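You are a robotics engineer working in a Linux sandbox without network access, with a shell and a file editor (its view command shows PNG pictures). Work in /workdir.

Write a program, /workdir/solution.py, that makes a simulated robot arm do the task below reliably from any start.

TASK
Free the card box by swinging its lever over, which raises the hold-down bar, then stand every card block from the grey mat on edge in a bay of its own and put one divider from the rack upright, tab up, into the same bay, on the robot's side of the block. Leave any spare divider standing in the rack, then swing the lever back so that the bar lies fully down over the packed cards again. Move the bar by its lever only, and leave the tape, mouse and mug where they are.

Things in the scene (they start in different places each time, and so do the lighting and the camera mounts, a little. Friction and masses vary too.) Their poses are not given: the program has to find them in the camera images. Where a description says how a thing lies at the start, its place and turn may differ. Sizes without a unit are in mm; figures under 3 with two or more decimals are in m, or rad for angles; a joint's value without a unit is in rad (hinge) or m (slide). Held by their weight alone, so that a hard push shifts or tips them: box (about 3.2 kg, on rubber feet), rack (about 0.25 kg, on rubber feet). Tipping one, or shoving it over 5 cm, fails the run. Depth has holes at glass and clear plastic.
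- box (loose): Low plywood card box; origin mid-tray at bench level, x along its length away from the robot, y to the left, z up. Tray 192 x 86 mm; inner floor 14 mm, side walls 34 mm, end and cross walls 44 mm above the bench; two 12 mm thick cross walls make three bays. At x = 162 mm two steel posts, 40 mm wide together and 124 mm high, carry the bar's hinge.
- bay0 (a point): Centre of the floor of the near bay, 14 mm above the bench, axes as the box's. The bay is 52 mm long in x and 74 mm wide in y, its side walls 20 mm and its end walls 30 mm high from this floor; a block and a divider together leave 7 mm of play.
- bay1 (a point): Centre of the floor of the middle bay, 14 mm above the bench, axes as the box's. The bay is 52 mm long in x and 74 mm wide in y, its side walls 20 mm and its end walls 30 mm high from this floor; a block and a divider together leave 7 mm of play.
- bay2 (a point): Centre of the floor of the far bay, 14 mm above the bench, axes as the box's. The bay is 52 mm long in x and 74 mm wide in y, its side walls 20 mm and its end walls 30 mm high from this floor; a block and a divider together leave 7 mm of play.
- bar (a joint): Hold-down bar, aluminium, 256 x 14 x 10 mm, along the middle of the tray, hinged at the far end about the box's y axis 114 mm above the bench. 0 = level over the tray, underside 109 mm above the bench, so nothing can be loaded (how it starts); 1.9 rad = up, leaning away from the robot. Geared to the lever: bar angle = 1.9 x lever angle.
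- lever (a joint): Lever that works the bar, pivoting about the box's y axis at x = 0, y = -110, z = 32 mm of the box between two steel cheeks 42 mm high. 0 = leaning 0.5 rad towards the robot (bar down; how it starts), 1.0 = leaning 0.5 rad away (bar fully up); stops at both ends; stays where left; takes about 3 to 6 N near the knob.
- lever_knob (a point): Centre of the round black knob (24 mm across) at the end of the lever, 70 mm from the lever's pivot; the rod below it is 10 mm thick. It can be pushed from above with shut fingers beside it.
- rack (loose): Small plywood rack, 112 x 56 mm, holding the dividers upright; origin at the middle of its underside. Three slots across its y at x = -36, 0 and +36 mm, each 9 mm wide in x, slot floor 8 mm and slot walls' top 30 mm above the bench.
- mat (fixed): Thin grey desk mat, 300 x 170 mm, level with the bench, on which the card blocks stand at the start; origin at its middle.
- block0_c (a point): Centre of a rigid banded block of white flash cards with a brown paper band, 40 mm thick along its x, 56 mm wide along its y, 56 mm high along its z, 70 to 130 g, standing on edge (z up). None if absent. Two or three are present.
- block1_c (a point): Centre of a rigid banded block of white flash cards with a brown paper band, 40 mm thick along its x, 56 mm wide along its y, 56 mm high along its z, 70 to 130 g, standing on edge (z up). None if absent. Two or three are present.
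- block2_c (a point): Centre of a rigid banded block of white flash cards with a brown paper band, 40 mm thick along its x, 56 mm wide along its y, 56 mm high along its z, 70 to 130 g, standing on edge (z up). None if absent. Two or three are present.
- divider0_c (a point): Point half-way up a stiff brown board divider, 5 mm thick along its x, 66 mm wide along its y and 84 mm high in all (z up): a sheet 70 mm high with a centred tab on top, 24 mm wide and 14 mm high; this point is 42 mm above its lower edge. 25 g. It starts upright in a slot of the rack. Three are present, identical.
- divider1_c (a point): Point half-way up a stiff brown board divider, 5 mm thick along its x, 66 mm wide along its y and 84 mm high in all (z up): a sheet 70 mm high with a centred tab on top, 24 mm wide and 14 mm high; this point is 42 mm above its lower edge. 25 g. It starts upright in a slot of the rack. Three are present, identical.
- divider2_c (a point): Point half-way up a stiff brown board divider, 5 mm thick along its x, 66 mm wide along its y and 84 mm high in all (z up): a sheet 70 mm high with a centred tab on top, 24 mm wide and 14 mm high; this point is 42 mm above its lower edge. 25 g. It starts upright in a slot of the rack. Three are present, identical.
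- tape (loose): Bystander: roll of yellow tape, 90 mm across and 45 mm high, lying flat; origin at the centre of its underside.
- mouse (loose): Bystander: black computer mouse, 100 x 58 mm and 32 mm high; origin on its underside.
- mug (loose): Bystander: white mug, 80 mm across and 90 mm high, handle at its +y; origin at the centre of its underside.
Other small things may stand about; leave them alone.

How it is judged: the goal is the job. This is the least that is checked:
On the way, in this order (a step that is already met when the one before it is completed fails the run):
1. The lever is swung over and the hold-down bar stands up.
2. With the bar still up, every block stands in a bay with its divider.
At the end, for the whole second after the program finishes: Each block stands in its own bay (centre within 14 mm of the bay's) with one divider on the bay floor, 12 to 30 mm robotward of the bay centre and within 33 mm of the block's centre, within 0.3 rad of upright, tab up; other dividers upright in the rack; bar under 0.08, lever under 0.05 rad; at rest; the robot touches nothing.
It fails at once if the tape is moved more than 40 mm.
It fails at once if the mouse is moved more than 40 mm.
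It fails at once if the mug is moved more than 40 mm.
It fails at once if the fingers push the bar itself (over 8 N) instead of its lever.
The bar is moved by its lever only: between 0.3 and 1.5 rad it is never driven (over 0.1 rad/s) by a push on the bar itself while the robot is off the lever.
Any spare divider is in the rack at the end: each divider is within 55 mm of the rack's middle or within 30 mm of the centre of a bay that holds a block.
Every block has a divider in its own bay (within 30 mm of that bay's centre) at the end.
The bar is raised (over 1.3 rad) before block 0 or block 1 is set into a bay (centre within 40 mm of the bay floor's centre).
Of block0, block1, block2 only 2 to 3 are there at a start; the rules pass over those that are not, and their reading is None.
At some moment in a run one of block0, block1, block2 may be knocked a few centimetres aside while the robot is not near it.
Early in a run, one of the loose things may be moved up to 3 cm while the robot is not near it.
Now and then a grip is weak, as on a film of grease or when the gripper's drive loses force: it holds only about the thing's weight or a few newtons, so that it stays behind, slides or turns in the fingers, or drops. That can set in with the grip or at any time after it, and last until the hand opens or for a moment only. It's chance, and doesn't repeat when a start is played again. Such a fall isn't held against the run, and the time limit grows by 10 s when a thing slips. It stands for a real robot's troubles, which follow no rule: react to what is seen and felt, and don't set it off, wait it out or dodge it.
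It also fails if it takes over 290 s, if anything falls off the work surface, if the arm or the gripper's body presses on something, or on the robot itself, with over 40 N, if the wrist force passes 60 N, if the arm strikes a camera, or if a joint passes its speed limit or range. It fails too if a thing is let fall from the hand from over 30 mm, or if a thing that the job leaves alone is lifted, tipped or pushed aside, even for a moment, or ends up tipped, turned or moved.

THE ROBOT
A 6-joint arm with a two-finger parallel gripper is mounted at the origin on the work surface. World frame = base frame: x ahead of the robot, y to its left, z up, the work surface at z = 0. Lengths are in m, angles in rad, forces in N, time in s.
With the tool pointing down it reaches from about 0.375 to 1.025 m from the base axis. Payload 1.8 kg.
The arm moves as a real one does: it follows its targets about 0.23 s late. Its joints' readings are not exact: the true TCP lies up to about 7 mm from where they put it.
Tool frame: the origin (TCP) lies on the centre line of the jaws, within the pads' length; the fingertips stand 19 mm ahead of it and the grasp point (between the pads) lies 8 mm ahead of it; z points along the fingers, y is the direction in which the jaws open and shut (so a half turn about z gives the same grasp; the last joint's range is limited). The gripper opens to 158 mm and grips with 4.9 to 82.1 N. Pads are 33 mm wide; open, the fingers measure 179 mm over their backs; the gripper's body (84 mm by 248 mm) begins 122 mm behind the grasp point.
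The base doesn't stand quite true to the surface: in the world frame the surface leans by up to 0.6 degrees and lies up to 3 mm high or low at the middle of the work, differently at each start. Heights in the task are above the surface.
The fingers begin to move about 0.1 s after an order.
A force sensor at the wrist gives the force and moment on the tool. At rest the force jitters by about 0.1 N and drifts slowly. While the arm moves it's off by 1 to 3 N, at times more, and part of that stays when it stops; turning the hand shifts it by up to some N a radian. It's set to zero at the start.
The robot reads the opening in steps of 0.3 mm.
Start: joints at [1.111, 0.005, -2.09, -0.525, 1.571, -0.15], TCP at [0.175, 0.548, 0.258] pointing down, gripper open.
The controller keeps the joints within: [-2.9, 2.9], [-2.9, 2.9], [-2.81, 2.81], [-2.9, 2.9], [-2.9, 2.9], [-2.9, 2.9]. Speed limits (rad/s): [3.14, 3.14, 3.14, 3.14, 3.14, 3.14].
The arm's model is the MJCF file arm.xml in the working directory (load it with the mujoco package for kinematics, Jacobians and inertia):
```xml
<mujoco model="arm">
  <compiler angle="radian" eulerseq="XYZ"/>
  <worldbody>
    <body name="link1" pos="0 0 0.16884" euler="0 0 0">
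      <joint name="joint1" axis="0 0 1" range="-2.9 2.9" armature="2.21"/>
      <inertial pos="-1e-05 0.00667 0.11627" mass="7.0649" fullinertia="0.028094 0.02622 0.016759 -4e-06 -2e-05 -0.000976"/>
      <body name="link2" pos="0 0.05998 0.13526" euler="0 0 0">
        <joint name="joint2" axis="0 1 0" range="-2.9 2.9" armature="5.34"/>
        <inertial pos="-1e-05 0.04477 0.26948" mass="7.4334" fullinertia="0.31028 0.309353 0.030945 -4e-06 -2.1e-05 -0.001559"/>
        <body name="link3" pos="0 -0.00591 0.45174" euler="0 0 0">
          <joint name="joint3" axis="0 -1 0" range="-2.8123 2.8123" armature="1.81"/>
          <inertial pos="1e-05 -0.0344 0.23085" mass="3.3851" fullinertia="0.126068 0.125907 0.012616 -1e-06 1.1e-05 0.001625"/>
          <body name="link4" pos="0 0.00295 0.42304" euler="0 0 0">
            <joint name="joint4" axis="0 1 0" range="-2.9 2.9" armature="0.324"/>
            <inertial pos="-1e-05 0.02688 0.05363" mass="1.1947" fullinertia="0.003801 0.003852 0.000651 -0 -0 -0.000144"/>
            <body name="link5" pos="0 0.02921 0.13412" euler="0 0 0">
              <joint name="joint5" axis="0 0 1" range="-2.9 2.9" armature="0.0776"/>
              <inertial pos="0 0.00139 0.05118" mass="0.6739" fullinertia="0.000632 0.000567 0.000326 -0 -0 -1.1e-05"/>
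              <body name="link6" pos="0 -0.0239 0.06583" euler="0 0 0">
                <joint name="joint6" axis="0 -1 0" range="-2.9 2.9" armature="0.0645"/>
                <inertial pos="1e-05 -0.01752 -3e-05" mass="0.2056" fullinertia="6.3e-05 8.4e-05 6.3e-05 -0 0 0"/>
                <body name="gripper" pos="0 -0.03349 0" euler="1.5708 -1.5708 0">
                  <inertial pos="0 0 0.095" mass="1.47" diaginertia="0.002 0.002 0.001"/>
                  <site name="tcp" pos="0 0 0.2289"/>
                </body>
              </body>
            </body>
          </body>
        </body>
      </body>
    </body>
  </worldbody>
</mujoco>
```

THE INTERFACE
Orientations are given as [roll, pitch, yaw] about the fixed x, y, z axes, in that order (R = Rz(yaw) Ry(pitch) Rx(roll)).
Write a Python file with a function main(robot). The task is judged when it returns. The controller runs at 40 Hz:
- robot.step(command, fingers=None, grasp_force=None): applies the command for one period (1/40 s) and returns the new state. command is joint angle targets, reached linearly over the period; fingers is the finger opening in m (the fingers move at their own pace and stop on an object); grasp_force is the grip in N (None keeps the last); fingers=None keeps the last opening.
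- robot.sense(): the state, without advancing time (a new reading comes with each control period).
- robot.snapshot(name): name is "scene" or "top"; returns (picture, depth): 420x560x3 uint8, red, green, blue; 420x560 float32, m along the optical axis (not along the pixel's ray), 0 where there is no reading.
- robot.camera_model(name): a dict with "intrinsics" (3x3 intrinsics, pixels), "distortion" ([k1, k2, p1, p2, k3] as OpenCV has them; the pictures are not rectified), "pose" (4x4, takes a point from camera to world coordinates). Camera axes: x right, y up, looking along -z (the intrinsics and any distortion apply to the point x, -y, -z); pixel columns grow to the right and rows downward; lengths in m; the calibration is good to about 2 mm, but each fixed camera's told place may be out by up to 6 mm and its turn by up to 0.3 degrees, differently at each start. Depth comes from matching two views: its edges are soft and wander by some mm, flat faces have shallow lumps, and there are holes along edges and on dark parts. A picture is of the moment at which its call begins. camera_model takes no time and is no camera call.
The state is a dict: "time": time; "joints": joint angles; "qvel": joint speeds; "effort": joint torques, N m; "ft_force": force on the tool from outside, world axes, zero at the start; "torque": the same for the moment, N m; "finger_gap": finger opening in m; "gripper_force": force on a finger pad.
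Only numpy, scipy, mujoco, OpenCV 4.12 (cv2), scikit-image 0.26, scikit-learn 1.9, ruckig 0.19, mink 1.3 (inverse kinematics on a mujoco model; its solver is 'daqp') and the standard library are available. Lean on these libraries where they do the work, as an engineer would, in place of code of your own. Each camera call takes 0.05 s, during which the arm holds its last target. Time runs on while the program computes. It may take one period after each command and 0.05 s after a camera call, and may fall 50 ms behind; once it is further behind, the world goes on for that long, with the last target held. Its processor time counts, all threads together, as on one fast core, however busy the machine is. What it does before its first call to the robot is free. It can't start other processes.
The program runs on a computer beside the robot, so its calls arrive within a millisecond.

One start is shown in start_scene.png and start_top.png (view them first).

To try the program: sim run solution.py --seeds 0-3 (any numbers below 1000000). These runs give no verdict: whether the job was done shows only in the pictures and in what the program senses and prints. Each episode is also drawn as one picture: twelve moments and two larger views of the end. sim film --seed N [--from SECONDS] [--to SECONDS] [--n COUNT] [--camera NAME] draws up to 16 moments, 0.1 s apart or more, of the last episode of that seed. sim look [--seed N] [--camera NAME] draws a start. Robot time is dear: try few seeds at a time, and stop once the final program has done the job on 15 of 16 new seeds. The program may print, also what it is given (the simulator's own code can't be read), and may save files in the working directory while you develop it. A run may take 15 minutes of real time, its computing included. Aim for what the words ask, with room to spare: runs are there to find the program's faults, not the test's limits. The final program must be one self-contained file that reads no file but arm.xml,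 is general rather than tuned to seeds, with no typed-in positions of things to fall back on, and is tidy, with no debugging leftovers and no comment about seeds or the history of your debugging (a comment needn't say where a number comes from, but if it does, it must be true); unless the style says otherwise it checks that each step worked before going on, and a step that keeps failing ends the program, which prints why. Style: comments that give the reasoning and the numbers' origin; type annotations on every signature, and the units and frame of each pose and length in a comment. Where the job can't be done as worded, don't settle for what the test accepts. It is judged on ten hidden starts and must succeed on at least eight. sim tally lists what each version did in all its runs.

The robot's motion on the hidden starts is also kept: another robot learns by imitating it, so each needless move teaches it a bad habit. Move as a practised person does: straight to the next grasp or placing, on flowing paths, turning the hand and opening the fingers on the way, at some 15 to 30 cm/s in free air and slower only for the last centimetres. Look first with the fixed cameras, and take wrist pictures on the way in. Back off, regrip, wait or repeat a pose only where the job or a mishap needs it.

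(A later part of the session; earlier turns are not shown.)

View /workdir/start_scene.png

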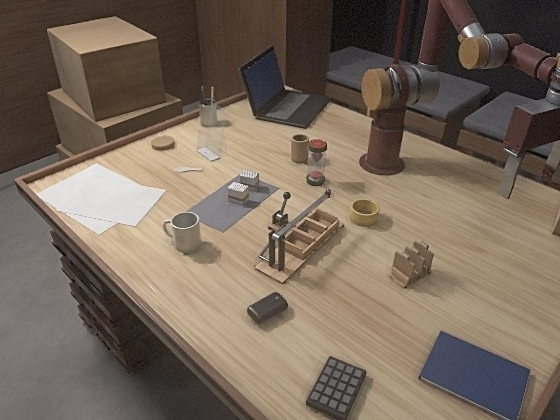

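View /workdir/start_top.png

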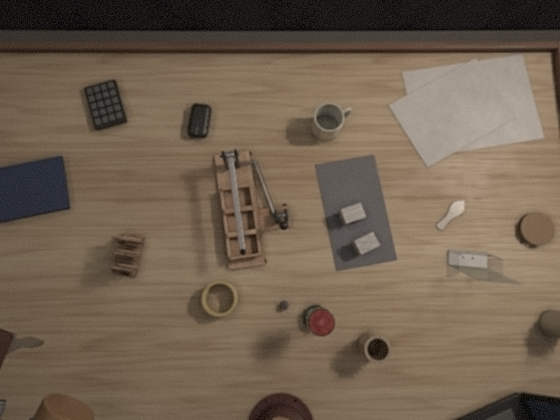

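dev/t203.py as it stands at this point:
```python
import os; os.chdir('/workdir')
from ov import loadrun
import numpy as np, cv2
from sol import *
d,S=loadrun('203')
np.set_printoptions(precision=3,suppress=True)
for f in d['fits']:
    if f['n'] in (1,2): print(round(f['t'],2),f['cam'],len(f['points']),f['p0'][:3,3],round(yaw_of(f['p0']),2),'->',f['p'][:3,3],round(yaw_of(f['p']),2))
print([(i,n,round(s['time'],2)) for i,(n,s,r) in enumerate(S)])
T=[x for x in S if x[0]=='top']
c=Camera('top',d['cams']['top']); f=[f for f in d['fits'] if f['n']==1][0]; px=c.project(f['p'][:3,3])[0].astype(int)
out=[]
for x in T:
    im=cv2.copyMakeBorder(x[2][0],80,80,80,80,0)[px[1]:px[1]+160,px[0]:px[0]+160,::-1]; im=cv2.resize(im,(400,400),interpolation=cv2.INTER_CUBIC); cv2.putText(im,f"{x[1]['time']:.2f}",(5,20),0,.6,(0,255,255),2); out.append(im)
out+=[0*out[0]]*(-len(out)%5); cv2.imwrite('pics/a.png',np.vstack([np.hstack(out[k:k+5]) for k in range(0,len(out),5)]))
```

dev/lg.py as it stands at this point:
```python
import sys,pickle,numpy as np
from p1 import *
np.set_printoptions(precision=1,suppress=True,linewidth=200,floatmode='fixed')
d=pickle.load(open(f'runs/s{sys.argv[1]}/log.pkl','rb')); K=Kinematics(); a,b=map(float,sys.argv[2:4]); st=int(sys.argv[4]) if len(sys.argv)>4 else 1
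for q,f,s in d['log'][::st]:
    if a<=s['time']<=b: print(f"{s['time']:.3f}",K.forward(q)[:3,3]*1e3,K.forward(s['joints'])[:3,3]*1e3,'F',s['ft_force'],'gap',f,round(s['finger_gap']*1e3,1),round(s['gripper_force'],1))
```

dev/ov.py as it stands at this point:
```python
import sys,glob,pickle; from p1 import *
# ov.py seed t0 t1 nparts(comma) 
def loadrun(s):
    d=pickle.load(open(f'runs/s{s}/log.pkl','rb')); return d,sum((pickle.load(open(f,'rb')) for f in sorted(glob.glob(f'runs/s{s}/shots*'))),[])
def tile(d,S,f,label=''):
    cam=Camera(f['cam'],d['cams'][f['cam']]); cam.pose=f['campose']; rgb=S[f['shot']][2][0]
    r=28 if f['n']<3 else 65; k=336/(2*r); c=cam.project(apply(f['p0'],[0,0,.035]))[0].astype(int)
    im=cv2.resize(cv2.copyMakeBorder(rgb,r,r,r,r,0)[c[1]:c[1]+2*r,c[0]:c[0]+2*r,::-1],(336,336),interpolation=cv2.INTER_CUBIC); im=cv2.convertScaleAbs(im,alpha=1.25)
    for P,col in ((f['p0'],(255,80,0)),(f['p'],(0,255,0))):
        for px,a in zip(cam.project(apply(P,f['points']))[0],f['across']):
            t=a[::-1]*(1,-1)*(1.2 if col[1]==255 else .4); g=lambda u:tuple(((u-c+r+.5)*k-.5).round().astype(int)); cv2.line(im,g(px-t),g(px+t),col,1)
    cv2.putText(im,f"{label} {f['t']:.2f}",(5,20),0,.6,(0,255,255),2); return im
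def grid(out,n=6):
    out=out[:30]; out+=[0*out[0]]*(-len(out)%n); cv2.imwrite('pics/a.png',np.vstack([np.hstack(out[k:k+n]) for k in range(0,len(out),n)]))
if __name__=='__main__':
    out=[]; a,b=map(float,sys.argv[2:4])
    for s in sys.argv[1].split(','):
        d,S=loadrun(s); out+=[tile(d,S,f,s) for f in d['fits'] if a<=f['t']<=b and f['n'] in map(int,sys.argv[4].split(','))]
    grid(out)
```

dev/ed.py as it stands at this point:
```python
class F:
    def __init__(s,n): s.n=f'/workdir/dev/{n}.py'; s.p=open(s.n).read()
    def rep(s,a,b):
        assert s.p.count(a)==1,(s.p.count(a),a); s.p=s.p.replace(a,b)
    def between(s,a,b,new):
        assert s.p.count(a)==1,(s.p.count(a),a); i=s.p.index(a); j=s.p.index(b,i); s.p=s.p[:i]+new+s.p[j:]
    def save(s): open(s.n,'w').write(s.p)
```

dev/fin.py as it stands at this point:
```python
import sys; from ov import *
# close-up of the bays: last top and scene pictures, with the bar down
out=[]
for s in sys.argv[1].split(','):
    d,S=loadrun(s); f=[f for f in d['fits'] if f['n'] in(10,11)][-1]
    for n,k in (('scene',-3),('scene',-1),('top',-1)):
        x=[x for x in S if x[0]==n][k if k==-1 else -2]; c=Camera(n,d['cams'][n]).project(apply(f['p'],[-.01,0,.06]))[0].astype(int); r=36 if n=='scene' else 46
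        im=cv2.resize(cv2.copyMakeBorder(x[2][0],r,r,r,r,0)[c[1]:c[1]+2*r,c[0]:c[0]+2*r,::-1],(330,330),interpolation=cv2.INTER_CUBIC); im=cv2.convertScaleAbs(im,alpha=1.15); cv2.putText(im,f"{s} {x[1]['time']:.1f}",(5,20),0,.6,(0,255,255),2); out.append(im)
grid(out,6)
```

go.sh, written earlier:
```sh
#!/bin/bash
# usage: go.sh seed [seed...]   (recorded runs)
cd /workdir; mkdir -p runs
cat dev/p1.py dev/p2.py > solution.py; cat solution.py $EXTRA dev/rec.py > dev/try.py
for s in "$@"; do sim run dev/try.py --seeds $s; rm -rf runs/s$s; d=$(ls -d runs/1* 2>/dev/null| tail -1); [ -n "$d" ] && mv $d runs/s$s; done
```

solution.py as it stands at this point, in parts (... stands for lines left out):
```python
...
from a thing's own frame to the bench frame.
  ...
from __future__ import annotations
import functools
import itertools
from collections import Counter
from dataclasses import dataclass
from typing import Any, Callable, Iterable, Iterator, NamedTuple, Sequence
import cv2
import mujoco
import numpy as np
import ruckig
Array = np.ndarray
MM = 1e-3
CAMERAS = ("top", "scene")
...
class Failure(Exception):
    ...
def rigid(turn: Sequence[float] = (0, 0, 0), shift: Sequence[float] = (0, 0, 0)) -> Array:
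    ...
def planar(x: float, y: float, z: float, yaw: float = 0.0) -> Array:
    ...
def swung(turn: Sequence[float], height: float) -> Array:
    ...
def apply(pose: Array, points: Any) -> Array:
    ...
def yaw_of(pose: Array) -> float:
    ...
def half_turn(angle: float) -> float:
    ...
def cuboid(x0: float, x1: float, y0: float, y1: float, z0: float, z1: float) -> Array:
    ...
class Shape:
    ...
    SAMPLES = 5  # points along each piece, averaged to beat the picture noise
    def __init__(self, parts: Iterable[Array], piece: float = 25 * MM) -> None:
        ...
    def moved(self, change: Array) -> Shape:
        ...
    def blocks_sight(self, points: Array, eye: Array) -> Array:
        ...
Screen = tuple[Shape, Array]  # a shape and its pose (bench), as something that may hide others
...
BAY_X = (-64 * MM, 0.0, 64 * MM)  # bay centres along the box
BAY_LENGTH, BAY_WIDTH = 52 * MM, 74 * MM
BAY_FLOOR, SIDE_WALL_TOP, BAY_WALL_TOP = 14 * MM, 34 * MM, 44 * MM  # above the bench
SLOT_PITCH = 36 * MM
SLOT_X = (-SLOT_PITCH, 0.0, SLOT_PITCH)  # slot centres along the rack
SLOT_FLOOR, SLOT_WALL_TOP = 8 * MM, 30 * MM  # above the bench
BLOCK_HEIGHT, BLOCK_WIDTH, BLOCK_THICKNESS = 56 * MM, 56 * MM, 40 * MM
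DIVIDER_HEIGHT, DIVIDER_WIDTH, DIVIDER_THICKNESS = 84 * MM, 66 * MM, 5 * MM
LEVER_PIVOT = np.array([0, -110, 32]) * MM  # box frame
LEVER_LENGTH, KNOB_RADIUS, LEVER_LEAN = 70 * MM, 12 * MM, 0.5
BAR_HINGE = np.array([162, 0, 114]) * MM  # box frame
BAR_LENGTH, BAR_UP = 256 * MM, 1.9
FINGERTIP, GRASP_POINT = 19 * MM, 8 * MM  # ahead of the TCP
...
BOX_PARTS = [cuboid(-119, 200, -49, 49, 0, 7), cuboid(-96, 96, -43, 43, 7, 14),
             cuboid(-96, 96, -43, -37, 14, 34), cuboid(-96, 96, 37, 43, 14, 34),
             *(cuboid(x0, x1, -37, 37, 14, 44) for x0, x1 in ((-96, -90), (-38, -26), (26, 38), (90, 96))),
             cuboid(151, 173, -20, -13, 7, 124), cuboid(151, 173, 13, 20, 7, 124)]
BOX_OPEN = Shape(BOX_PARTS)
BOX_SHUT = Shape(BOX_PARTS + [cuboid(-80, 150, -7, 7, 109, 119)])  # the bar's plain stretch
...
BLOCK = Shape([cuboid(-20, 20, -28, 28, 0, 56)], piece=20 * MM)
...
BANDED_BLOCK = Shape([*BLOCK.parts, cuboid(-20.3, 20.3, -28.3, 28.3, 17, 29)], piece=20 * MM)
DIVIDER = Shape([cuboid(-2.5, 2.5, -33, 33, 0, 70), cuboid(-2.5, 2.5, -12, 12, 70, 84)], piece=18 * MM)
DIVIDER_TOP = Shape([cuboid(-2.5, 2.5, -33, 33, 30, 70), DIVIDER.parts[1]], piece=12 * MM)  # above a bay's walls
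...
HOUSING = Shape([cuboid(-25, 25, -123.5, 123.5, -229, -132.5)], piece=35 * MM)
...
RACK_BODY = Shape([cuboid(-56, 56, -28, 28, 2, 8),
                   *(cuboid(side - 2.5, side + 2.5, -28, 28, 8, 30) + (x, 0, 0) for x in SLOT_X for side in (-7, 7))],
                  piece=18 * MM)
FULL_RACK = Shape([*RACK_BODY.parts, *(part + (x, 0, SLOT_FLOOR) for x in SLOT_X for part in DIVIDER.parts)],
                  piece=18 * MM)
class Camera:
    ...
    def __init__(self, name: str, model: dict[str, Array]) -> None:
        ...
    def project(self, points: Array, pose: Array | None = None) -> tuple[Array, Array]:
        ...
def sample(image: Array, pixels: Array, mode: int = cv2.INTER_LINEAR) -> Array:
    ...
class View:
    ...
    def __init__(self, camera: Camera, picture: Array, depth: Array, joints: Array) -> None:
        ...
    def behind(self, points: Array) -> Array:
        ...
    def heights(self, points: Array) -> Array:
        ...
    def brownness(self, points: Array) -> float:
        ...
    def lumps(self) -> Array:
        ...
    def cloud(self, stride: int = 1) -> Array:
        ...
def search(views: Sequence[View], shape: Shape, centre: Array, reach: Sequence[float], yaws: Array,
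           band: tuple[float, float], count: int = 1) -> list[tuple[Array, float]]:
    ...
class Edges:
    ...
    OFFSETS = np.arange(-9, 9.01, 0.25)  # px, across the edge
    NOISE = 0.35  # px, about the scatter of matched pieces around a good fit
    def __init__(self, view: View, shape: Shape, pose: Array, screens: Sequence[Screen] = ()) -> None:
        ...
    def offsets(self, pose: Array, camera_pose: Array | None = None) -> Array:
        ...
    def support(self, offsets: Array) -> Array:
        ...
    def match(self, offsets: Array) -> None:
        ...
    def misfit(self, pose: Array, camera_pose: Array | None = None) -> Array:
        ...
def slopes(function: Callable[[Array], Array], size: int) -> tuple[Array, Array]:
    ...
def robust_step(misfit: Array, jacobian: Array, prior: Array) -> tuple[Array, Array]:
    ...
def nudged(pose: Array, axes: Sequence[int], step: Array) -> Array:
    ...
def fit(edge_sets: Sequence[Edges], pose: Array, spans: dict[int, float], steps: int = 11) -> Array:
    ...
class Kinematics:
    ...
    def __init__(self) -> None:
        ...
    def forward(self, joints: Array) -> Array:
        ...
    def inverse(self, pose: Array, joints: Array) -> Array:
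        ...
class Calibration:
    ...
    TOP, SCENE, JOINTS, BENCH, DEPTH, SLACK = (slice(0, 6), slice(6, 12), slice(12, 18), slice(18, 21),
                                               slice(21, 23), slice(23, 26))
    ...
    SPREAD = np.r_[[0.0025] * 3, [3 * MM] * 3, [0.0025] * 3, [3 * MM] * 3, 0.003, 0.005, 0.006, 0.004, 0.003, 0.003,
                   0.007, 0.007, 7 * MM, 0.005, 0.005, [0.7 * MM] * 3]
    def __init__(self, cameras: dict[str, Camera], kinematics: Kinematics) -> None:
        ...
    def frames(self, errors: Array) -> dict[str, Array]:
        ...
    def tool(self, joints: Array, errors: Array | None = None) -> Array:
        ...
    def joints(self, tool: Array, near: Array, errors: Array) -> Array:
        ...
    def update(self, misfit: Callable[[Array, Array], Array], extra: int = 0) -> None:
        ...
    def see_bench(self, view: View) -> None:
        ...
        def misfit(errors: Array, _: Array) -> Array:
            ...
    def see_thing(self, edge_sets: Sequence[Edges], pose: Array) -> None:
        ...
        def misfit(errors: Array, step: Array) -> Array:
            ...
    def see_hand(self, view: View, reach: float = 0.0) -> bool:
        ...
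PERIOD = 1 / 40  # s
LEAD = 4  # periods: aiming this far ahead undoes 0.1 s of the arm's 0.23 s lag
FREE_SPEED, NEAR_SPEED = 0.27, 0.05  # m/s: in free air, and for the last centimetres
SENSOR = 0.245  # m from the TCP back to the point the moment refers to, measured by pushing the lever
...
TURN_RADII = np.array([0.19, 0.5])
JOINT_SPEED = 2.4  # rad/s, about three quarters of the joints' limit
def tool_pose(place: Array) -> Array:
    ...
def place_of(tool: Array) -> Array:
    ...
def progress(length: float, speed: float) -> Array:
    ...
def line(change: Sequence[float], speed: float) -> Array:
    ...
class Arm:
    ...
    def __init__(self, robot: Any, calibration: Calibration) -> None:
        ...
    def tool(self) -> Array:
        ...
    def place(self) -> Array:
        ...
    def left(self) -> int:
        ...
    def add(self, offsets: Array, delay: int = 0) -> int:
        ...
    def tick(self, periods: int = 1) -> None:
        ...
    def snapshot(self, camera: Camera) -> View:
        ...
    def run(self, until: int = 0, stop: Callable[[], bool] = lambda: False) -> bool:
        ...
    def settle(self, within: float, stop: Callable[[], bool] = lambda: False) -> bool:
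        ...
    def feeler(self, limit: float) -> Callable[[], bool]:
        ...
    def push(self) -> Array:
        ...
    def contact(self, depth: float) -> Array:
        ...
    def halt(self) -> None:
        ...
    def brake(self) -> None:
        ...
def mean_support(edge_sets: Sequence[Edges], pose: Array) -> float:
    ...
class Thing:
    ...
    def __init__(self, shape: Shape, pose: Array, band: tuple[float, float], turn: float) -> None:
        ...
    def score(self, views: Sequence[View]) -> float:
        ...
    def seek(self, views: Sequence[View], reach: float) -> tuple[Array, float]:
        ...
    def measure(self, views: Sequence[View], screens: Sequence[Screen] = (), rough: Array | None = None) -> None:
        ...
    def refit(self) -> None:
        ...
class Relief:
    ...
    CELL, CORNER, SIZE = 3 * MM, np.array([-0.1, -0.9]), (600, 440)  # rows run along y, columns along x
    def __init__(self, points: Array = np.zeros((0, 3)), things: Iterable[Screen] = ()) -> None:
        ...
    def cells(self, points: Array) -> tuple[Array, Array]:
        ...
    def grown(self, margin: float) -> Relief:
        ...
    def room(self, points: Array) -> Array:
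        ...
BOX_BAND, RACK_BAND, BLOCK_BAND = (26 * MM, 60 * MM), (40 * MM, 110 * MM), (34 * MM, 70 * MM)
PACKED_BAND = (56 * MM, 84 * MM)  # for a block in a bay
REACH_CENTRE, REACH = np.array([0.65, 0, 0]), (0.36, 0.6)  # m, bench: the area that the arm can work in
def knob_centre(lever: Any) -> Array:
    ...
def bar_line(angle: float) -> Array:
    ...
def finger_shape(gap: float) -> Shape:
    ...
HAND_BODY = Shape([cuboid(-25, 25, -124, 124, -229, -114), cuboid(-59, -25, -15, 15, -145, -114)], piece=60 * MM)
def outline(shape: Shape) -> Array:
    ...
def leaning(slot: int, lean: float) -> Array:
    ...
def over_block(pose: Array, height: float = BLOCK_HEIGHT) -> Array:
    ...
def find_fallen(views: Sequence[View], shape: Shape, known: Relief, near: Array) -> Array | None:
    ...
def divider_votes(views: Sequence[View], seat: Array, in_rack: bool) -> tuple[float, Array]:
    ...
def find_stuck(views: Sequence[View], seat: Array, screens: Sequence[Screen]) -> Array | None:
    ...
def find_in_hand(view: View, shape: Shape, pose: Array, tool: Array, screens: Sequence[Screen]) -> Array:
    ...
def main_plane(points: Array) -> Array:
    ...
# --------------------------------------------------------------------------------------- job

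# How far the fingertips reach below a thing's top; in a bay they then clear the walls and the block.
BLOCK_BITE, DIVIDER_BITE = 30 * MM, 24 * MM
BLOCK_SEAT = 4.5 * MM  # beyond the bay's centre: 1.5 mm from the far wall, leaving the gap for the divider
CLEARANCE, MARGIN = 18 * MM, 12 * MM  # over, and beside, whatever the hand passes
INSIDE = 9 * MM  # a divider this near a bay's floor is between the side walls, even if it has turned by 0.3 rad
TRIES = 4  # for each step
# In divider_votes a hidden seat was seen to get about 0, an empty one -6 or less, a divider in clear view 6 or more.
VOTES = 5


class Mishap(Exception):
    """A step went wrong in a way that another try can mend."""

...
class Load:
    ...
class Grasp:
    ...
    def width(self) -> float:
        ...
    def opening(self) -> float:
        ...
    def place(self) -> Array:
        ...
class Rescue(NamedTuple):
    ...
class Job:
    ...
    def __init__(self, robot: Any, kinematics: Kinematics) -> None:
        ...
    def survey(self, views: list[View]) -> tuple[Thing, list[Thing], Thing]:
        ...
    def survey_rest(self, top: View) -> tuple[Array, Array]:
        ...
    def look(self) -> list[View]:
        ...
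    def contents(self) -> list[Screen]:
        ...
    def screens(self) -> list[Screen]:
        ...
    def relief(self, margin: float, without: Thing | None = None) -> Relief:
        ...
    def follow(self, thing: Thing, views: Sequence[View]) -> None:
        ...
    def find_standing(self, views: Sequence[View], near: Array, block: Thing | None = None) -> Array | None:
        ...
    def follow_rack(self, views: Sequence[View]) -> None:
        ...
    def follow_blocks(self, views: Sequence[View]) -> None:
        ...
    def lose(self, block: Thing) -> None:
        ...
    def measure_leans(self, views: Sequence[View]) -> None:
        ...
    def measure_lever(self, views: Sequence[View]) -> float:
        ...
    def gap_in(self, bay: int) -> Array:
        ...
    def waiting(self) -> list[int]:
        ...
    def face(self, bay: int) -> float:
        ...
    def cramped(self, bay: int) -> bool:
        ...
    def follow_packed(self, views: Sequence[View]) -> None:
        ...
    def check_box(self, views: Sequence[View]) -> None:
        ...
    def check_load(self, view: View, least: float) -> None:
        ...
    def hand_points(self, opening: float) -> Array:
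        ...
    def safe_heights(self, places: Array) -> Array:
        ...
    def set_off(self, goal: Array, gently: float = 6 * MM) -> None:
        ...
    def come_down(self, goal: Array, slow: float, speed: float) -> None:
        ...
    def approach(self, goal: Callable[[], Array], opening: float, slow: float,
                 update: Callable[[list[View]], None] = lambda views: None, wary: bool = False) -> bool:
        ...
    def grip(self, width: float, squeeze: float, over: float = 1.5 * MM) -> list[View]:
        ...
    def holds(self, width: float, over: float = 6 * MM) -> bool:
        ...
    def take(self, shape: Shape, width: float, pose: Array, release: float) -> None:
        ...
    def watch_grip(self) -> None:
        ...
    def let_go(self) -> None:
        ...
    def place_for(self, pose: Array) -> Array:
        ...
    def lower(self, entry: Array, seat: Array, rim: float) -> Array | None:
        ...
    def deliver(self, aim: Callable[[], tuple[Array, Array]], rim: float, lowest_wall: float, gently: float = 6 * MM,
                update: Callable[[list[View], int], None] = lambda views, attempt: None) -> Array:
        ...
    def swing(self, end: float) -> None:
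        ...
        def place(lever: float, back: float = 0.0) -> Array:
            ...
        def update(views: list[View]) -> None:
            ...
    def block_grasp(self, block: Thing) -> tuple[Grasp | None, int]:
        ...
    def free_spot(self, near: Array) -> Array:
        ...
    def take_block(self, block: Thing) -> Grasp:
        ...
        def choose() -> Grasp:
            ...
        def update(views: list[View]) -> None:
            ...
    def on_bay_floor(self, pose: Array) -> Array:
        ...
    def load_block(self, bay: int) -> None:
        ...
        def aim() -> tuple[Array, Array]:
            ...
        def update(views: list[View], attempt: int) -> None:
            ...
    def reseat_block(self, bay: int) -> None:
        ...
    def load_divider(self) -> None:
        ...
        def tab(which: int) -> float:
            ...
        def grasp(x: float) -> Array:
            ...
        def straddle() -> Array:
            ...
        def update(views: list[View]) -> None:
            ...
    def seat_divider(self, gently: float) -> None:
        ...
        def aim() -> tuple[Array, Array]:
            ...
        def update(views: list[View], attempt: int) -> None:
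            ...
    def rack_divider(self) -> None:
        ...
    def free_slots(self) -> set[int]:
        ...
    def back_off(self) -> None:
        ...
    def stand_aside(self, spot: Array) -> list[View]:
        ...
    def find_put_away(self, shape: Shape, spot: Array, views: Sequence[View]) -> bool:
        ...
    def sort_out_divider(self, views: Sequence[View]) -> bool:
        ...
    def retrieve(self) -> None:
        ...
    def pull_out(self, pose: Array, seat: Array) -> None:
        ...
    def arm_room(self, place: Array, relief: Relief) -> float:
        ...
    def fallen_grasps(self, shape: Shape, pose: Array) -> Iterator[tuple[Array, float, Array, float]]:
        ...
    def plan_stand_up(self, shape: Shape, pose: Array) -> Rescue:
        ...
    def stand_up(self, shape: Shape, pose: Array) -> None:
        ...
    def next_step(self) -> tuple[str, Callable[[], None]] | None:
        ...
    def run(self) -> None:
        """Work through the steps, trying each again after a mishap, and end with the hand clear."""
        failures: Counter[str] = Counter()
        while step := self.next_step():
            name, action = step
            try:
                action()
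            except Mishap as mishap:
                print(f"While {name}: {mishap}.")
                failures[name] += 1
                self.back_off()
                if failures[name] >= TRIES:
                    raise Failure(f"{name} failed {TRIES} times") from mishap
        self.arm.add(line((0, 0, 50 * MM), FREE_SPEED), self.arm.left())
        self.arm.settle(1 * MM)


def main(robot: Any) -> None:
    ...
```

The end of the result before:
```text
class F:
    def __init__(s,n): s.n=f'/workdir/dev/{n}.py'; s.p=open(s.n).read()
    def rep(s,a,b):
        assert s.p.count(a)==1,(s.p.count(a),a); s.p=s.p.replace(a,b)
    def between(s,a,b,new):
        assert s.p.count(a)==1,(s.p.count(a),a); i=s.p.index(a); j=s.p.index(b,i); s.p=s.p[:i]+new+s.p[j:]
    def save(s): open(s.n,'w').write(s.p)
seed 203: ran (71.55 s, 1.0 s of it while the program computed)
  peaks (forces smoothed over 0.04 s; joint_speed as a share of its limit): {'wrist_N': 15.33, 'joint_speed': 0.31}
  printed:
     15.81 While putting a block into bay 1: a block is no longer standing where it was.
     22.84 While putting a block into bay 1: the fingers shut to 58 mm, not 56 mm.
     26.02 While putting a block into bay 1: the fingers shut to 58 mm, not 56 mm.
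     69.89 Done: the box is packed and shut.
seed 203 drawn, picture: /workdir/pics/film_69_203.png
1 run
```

```bash
cd /workdir && cp solution.py dev/sol.py; python dev/t203.py | grep -v "^\[(" | awk '$1>18 && $1<36'; python dev/lg.py 203 21.6 23.2 0.1; python dev/ov.py 203 19 30 1
```

View /workdir/pics/a.png

```text
19.27 top 15 [ 0.42  -0.284  0.   ] -0.28 -> [ 0.419 -0.288  0.   ] -0.2
19.27 scene 21 [ 0.42  -0.284  0.   ] -0.28 -> [ 0.419 -0.288  0.   ] -0.2
19.27 top 13 [ 0.458 -0.327  0.   ] -0.7 -> [ 0.457 -0.324  0.   ] -0.56
19.27 scene 17 [ 0.458 -0.327  0.   ] -0.7 -> [ 0.457 -0.324  0.   ] -0.56
21.02 top 0 [ 0.418 -0.288  0.   ] -0.24 -> [ 0.418 -0.289  0.   ] -0.17
21.02 scene 15 [ 0.418 -0.288  0.   ] -0.24 -> [ 0.418 -0.289  0.   ] -0.17
21.02 top 3 [ 0.418 -0.267  0.   ] -0.7 -> [ 0.421 -0.276  0.   ] -0.55
21.02 scene 12 [ 0.418 -0.267  0.   ] -0.7 -> [ 0.421 -0.276  0.   ] -0.55
21.09 top 0 [ 0.457 -0.325  0.   ] -0.58 -> [ 0.457 -0.324  0.   ] -0.58
21.09 scene 15 [ 0.457 -0.325  0.   ] -0.58 -> [ 0.457 -0.324  0.   ] -0.58
21.64 scene 16 [ 0.418 -0.288  0.   ] -0.22 -> [ 0.419 -0.288  0.   ] -0.16
21.64 scene 18 [ 0.409 -0.285  0.   ] -0.5 -> [ 0.414 -0.29   0.   ] -0.41
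21.72 scene 12 [ 0.457 -0.324  0.   ] -0.58 -> [ 0.456 -0.326  0.   ] -0.55
24.22 top 5 [ 0.463 -0.324  0.   ] -0.5 -> [ 0.456 -0.325  0.   ] -0.53
24.22 scene 16 [ 0.463 -0.324  0.   ] -0.5 -> [ 0.456 -0.325  0.   ] -0.53
24.47 top 7 [ 0.456 -0.325  0.   ] -0.53 -> [ 0.455 -0.325  0.   ] -0.6
24.47 scene 13 [ 0.456 -0.325  0.   ] -0.53 -> [ 0.455 -0.325  0.   ] -0.6
24.82 scene 21 [ 0.418 -0.288  0.   ] -0.21 -> [ 0.417 -0.291  0.   ] -0.14
24.82 scene 22 [ 0.406 -0.291  0.   ] -0.5 -> [ 0.413 -0.29   0.   ] -0.41
24.89 scene 13 [ 0.455 -0.325  0.   ] -0.6 -> [ 0.453 -0.329  0.   ] -0.56
27.39 top 6 [ 0.461 -0.328  0.   ] -0.5 -> [ 0.457 -0.326  0.   ] -0.46
27.39 scene 16 [ 0.461 -0.328  0.   ] -0.5 -> [ 0.457 -0.326  0.   ] -0.46
27.64 top 7 [ 0.457 -0.326  0.   ] -0.46 -> [ 0.456 -0.326  0.   ] -0.47
27.64 scene 13 [ 0.457 -0.326  0.   ] -0.46 -> [ 0.456 -0.326  0.   ] -0.47
27.99 scene 16 [ 0.418 -0.289  0.   ] -0.17 -> [ 0.419 -0.289  0.   ] -0.11
27.99 scene 15 [ 0.409 -0.291  0.   ] -0.5 -> [ 0.413 -0.29   0.   ] -0.38
28.07 scene 13 [ 0.457 -0.326  0.   ] -0.47 -> [ 0.453 -0.33   0.   ] -0.48
31.22 scene 23 [ 0.489 -0.071  0.173] -0.24 -> [ 0.489 -0.071  0.172] -0.24
35.72 top 1 [ 0.419 -0.288  0.   ] -0.16 -> [ 0.422 -0.286  0.   ] -0.12
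35.72 scene 16 [ 0.419 -0.288  0.   ] -0.16 -> [ 0.422 -0.286  0.   ] -0.12
35.72 top 2 [ 0.407 -0.285  0.   ] -0.7 -> [ 0.416 -0.285  0.   ] -0.44
35.72 scene 15 [ 0.407 -0.285  0.   ] -0.7 -> [ 0.416 -0.285  0.   ] -0.44
35.74 top 0 [ 0.419 -0.288  0.   ] -0.16 -> [ 0.421 -0.286  0.   ] -0.16
35.74 scene 16 [ 0.419 -0.288  0.   ] -0.16 -> [ 0.421 -0.286  0.   ] -0.16
Traceback (most recent call last):
  File "/workdir/dev/lg.py", line 4, in <module>
    d=pickle.load(open(f'runs/s{sys.argv[1]}/log.pkl','rb')); K=Kinematics(); a,b=map(float,sys.argv[2:4]); st=int(sys.argv[4]) if len(sys.argv)>4 else 1
                                                                                                               ~~~^^^^^^^^^^^^^
ValueError: invalid literal for int() with base 10: '0.1'
```

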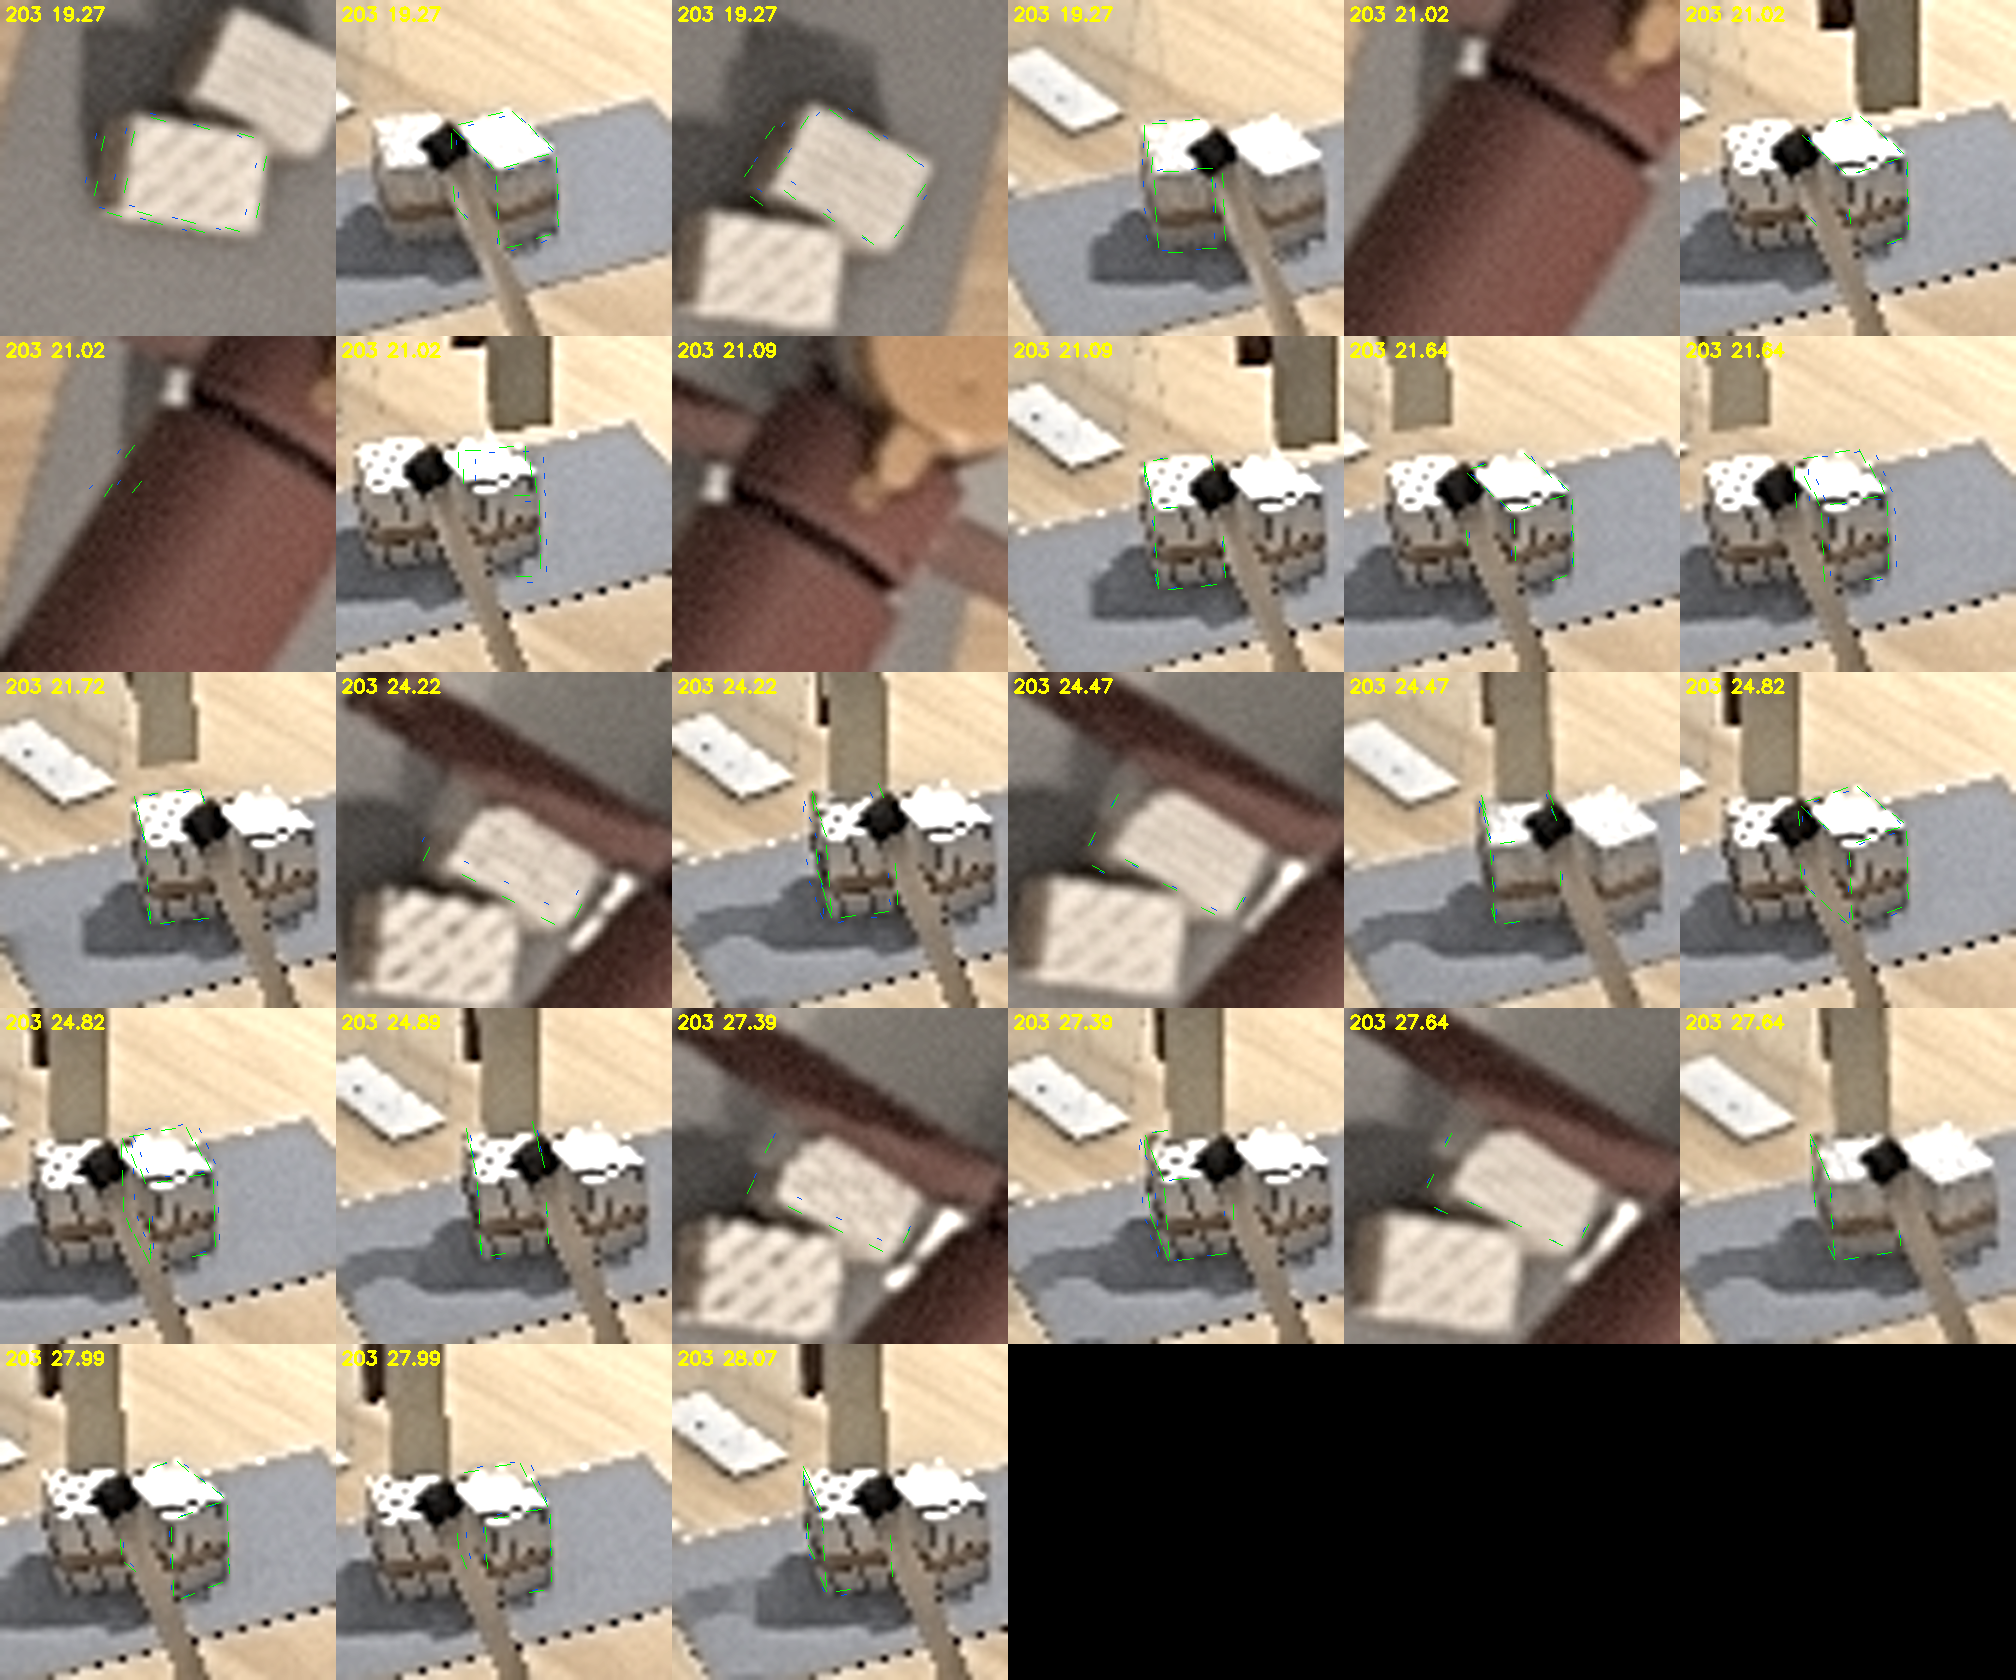

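```bash
cd /workdir && cat dev/lg.py; python dev/lg.py 203 22.2 23.0 2;  python dev/lg.py 203 25.5 26.1 2; python dev/lg.py 203 28.5 30 3;  python dev/lg.py 203 9.8 10.6 3
```

```text
import sys,pickle,numpy as np
from p1 import *
np.set_printoptions(precision=1,suppress=True,linewidth=200,floatmode='fixed')
d=pickle.load(open(f'runs/s{sys.argv[1]}/log.pkl','rb')); K=Kinematics(); a,b=map(float,sys.argv[2:4]); st=int(sys.argv[4]) if len(sys.argv)>4 else 1
for q,f,s in d['log'][::st]:
    if a<=s['time']<=b: print(f"{s['time']:.3f}",K.forward(q)[:3,3]*1e3,K.forward(s['joints'])[:3,3]*1e3,'F',s['ft_force'],'gap',f,round(s['finger_gap']*1e3,1),round(s['gripper_force'],1))
22.217 [ 459.4 -335.1   62.3] [ 460.1 -335.6   73.8] F [ 1.2  2.0 -0.4] gap 0.08 79.9 0.0
22.267 [ 459.4 -335.2   59.8] [ 460.0 -335.6   71.1] F [ 0.3  1.8 -0.1] gap 0.08 79.9 0.0
22.317 [ 459.5 -335.2   57.3] [ 459.8 -335.5   68.4] F [0.2 1.7 0.3] gap 0.08 79.9 0.0
22.367 [ 459.5 -335.2   54.8] [ 459.8 -335.5   65.8] F [0.5 1.0 0.3] gap 0.08 79.9 0.0
22.417 [ 459.5 -335.2   52.3] [ 459.7 -335.5   63.2] F [0.7 1.3 0.2] gap 0.08 79.9 0.0
22.467 [ 459.5 -335.2   50.8] [ 459.7 -335.5   60.6] F [ 1.1  1.4 -0.3] gap 0.08 79.9 0.0
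22.517 [ 459.5 -335.2   51.5] [ 459.7 -335.5   58.1] F [0.7 1.0 0.0] gap 0.08 79.9 0.0
22.567 [ 459.5 -335.2   52.4] [ 459.5 -335.3   55.6] F [ 1.3  1.4 -0.5] gap 0.08 79.9 0.0
22.617 [ 459.5 -335.2   52.5] [ 459.1 -335.1   53.7] F [ 0.8  2.0 -0.9] gap 0.08 79.9 0.0
22.717 [ 459.5 -335.2   52.5] [ 459.3 -335.1   52.8] F [ 1.0  1.5 -0.4] gap 0.0 79.9 0.0
22.817 [ 459.5 -335.3   52.5] [ 459.6 -335.5   53.0] F [0.5 1.1 0.1] gap 0.0 61.4 0.0
22.867 [ 459.6 -335.2   52.5] [ 459.6 -335.5   52.9] F [-0.2  1.4  0.3] gap 0.079525 57.5 24.1
22.917 [ 459.7 -335.1   52.4] [ 459.6 -335.5   52.9] F [0.1 1.9 0.9] gap 0.079525 57.5 24.1
22.967 [ 459.8 -335.0   52.4] [ 459.7 -335.5   52.9] F [1.1 1.8 0.3] gap 0.079525 59.5 0.0
25.517 [ 457.9 -335.0   56.1] [ 458.0 -335.1   66.9] F [ 0.1  1.6 -0.0] gap 0.08 79.9 0.0
25.567 [ 457.9 -335.1   53.6] [ 458.0 -335.2   64.4] F [ 0.3  1.3 -0.0] gap 0.08 79.9 0.0
25.617 [ 457.9 -335.1   51.3] [ 458.0 -335.2   61.8] F [ 0.6  1.5 -0.3] gap 0.08 79.9 0.0
25.667 [ 457.9 -335.1   51.0] [ 458.0 -335.2   59.3] F [0.8 1.8 0.4] gap 0.08 79.9 0.0
25.717 [ 457.9 -335.1   52.1] [ 457.9 -335.2   56.8] F [ 1.1  0.7 -0.1] gap 0.08 79.9 0.0
25.767 [ 457.9 -335.1   52.6] [ 457.7 -335.0   54.6] F [ 0.3  1.7 -0.2] gap 0.08 79.9 0.0
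25.817 [ 457.9 -335.1   52.6] [ 457.4 -334.7   53.2] F [ 0.7  1.6 -0.9] gap 0.0 79.9 0.0
25.917 [ 457.9 -335.1   52.6] [ 457.9 -335.1   52.9] F [0.7 1.7 0.1] gap 0.0 78.0 0.0
26.017 [ 457.9 -335.1   52.5] [ 458.1 -335.2   53.0] F [0.2 1.9 1.0] gap 0.0 57.5 24.7
26.067 [ 457.9 -335.1   52.5] [ 458.1 -335.2   53.0] F [0.2 1.8 0.9] gap 0.079525 57.5 24.5
28.517 [ 459.8 -336.0   65.1] [ 459.6 -336.8   76.0] F [ 0.9  0.9 -1.3] gap 0.08 79.9 0.0
28.592 [ 459.8 -336.0   61.3] [ 459.6 -336.8   72.2] F [ 0.0  1.6 -0.6] gap 0.08 79.9 0.0
28.667 [ 459.8 -336.1   57.5] [ 459.6 -336.8   68.4] F [ 0.3  1.6 -0.6] gap 0.08 79.9 0.0
28.742 [ 459.9 -336.1   53.8] [ 459.6 -336.8   64.5] F [ 0.8  2.0 -0.4] gap 0.08 79.9 0.0
28.817 [ 459.9 -336.1   51.0] [ 459.6 -336.8   60.7] F [ 0.9  1.7 -0.3] gap 0.08 79.9 0.0
28.892 [ 459.9 -336.1   52.3] [ 459.5 -336.7   57.0] F [ 0.4  1.1 -0.2] gap 0.08 79.9 0.0
28.967 [ 459.9 -336.1   52.8] [ 459.1 -336.5   53.9] F [ 0.3  1.5 -0.8] gap 0.08 79.9 0.0
29.092 [ 459.9 -336.1   52.8] [ 459.5 -336.7   53.1] F [ 0.8  1.2 -0.1] gap 0.0 78.0 0.0
29.217 [ 459.8 -336.2   53.3] [ 459.9 -336.4   53.2] F [0.2 1.8 0.4] gap 0.0 56.5 24.5
29.292 [ 459.7 -336.2   57.3] [ 459.9 -336.4   53.2] F [-0.3  1.6  1.0] gap 0.0 56.5 24.5
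29.367 [ 459.7 -336.2   60.2] [ 459.9 -336.4   53.2] F [-0.1  1.3  0.6] gap 0.0 56.5 24.5
29.442 [ 459.7 -336.2   62.3] [ 459.7 -336.1   53.6] F [ 0.6  1.6 -1.9] gap 0.0 55.9 15.8
29.517 [ 459.6 -336.1   71.8] [ 459.6 -335.8   55.8] F [ 0.7  1.9 -1.0] gap 0.0 55.9 15.3
29.592 [ 459.5 -336.0   88.1] [ 458.5 -335.0   58.7] F [-0.0  0.6 -2.5] gap 0.0 55.9 15.3
29.667 [ 459.4 -335.8  109.4] [ 456.9 -333.2   64.4] F [-0.0  2.4 -2.9] gap 0.0 55.9 15.3
29.742 [ 459.3 -335.5  131.5] [ 456.0 -332.4   75.5] F [-0.0  1.9 -3.2] gap 0.0 55.9 15.2
29.817 [ 459.5 -332.2  152.0] [ 456.3 -332.7   91.9] F [ 0.1  2.5 -1.5] gap 0.0 55.9 15.3
29.892 [ 460.7 -322.2  170.6] [ 457.1 -333.3  111.3] F [-0.3  1.3  0.4] gap 0.0 55.9 15.3
29.967 [ 462.6 -305.9  183.3] [ 457.8 -331.3  131.4] F [-0.4 -0.0 -0.9] gap 0.0 55.9 15.3
9.808 [ 349.1 -298.0   50.7] [ 349.2 -298.3   57.2] F [ 0.8  1.9 -0.9] gap 0.08 79.9 0.0
9.883 [ 349.1 -298.0   51.7] [ 348.9 -298.0   53.7] F [ 0.4  1.3 -1.0] gap 0.08 79.9 0.0
10.008 [ 349.1 -298.0   51.7] [ 348.9 -298.0   51.9] F [ 0.7  1.2 -0.2] gap 0.0 79.9 0.0
10.133 [ 349.3 -297.9   51.4] [ 349.4 -298.2   52.1] F [0.8 2.0 0.1] gap 0.0 55.9 25.6
10.258 [ 349.6 -297.5   54.4] [ 349.4 -298.3   52.1] F [-1.1  2.7  3.9] gap 0.0 55.9 25.0
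10.333 [ 349.7 -297.3   58.2] [ 349.5 -298.3   52.1] F [-0.6  2.5  3.0] gap 0.0 55.9 25.0
10.408 [ 349.8 -297.2   59.8] [ 349.0 -298.2   52.3] F [-0.0  0.4 -1.9] gap 0.0 55.9 25.0
10.483 [ 349.8 -297.2   66.3] [ 348.7 -297.3   54.0] F [ 0.5  2.1 -1.5] gap 0.0 55.9 25.0
10.558 [ 349.9 -296.5   80.6] [ 347.7 -296.7   56.3] F [ 0.5  0.9 -2.6] gap 0.0 55.9 25.0
```

```bash
cd /workdir/dev && grep -n TRIES p?.py && python - <<'E'
from ed import F
f=F('p3')
f.rep("TRIES = 4  # for each step\n","STEP_TRIES, TRIES = 6, 4  # for each step of the job, and for setting a load down\n")
f.rep("""                if failures[name] >= TRIES:
                    raise Failure(f"{name} failed {TRIES} times") from mishap""","""                if failures[name] >= STEP_TRIES:
                    raise Failure(f"{name} failed {STEP_TRIES} times") from mishap""")
f.save()
E
cat > x_off.py <<'E'

def _bg(self, block):
    return Grasp(block, False, 0.6*BLOCK_BITE, 24*MM, (14,-14,14)[len(self.packed)]*MM), 3
Job.block_grasp=_bg
E
cd ..; EXTRA=dev/x_off.py dev/go.sh 204; python dev/fin.py 204,203 2>&1 | tail -3
```

```text
p3.py:8:TRIES = 4  # for each step
p3.py:477:        for attempt in range(TRIES + 1):
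p3.py:709:                if self.cramped(bay) or attempt == TRIES - 1:
p3.py:974:                if failures[name] >= TRIES:
p3.py:975:                    raise Failure(f"{name} failed {TRIES} times") from mishap
seed 204: ran (65.75 s, 0.97 s of it while the program computed)
  peaks (forces smoothed over 0.04 s; joint_speed as a share of its limit): {'wrist_N': 14.66, 'joint_speed': 0.31}
  printed:
     25.36 While putting a block into bay 2: the grip went weak, so the load was set back.
     64.24 Done: the box is packed and shut.
    weak force: 24.53:4.5 24.61:2.4 24.68:2.3 24.76:2.3 24.83:2.3 24.91:2.3 24.98:2.3 25.06:2.3 25.13:2.3 39.02:3.5
seed 204 drawn, picture: /workdir/pics/film_70_204.png
1 run
```

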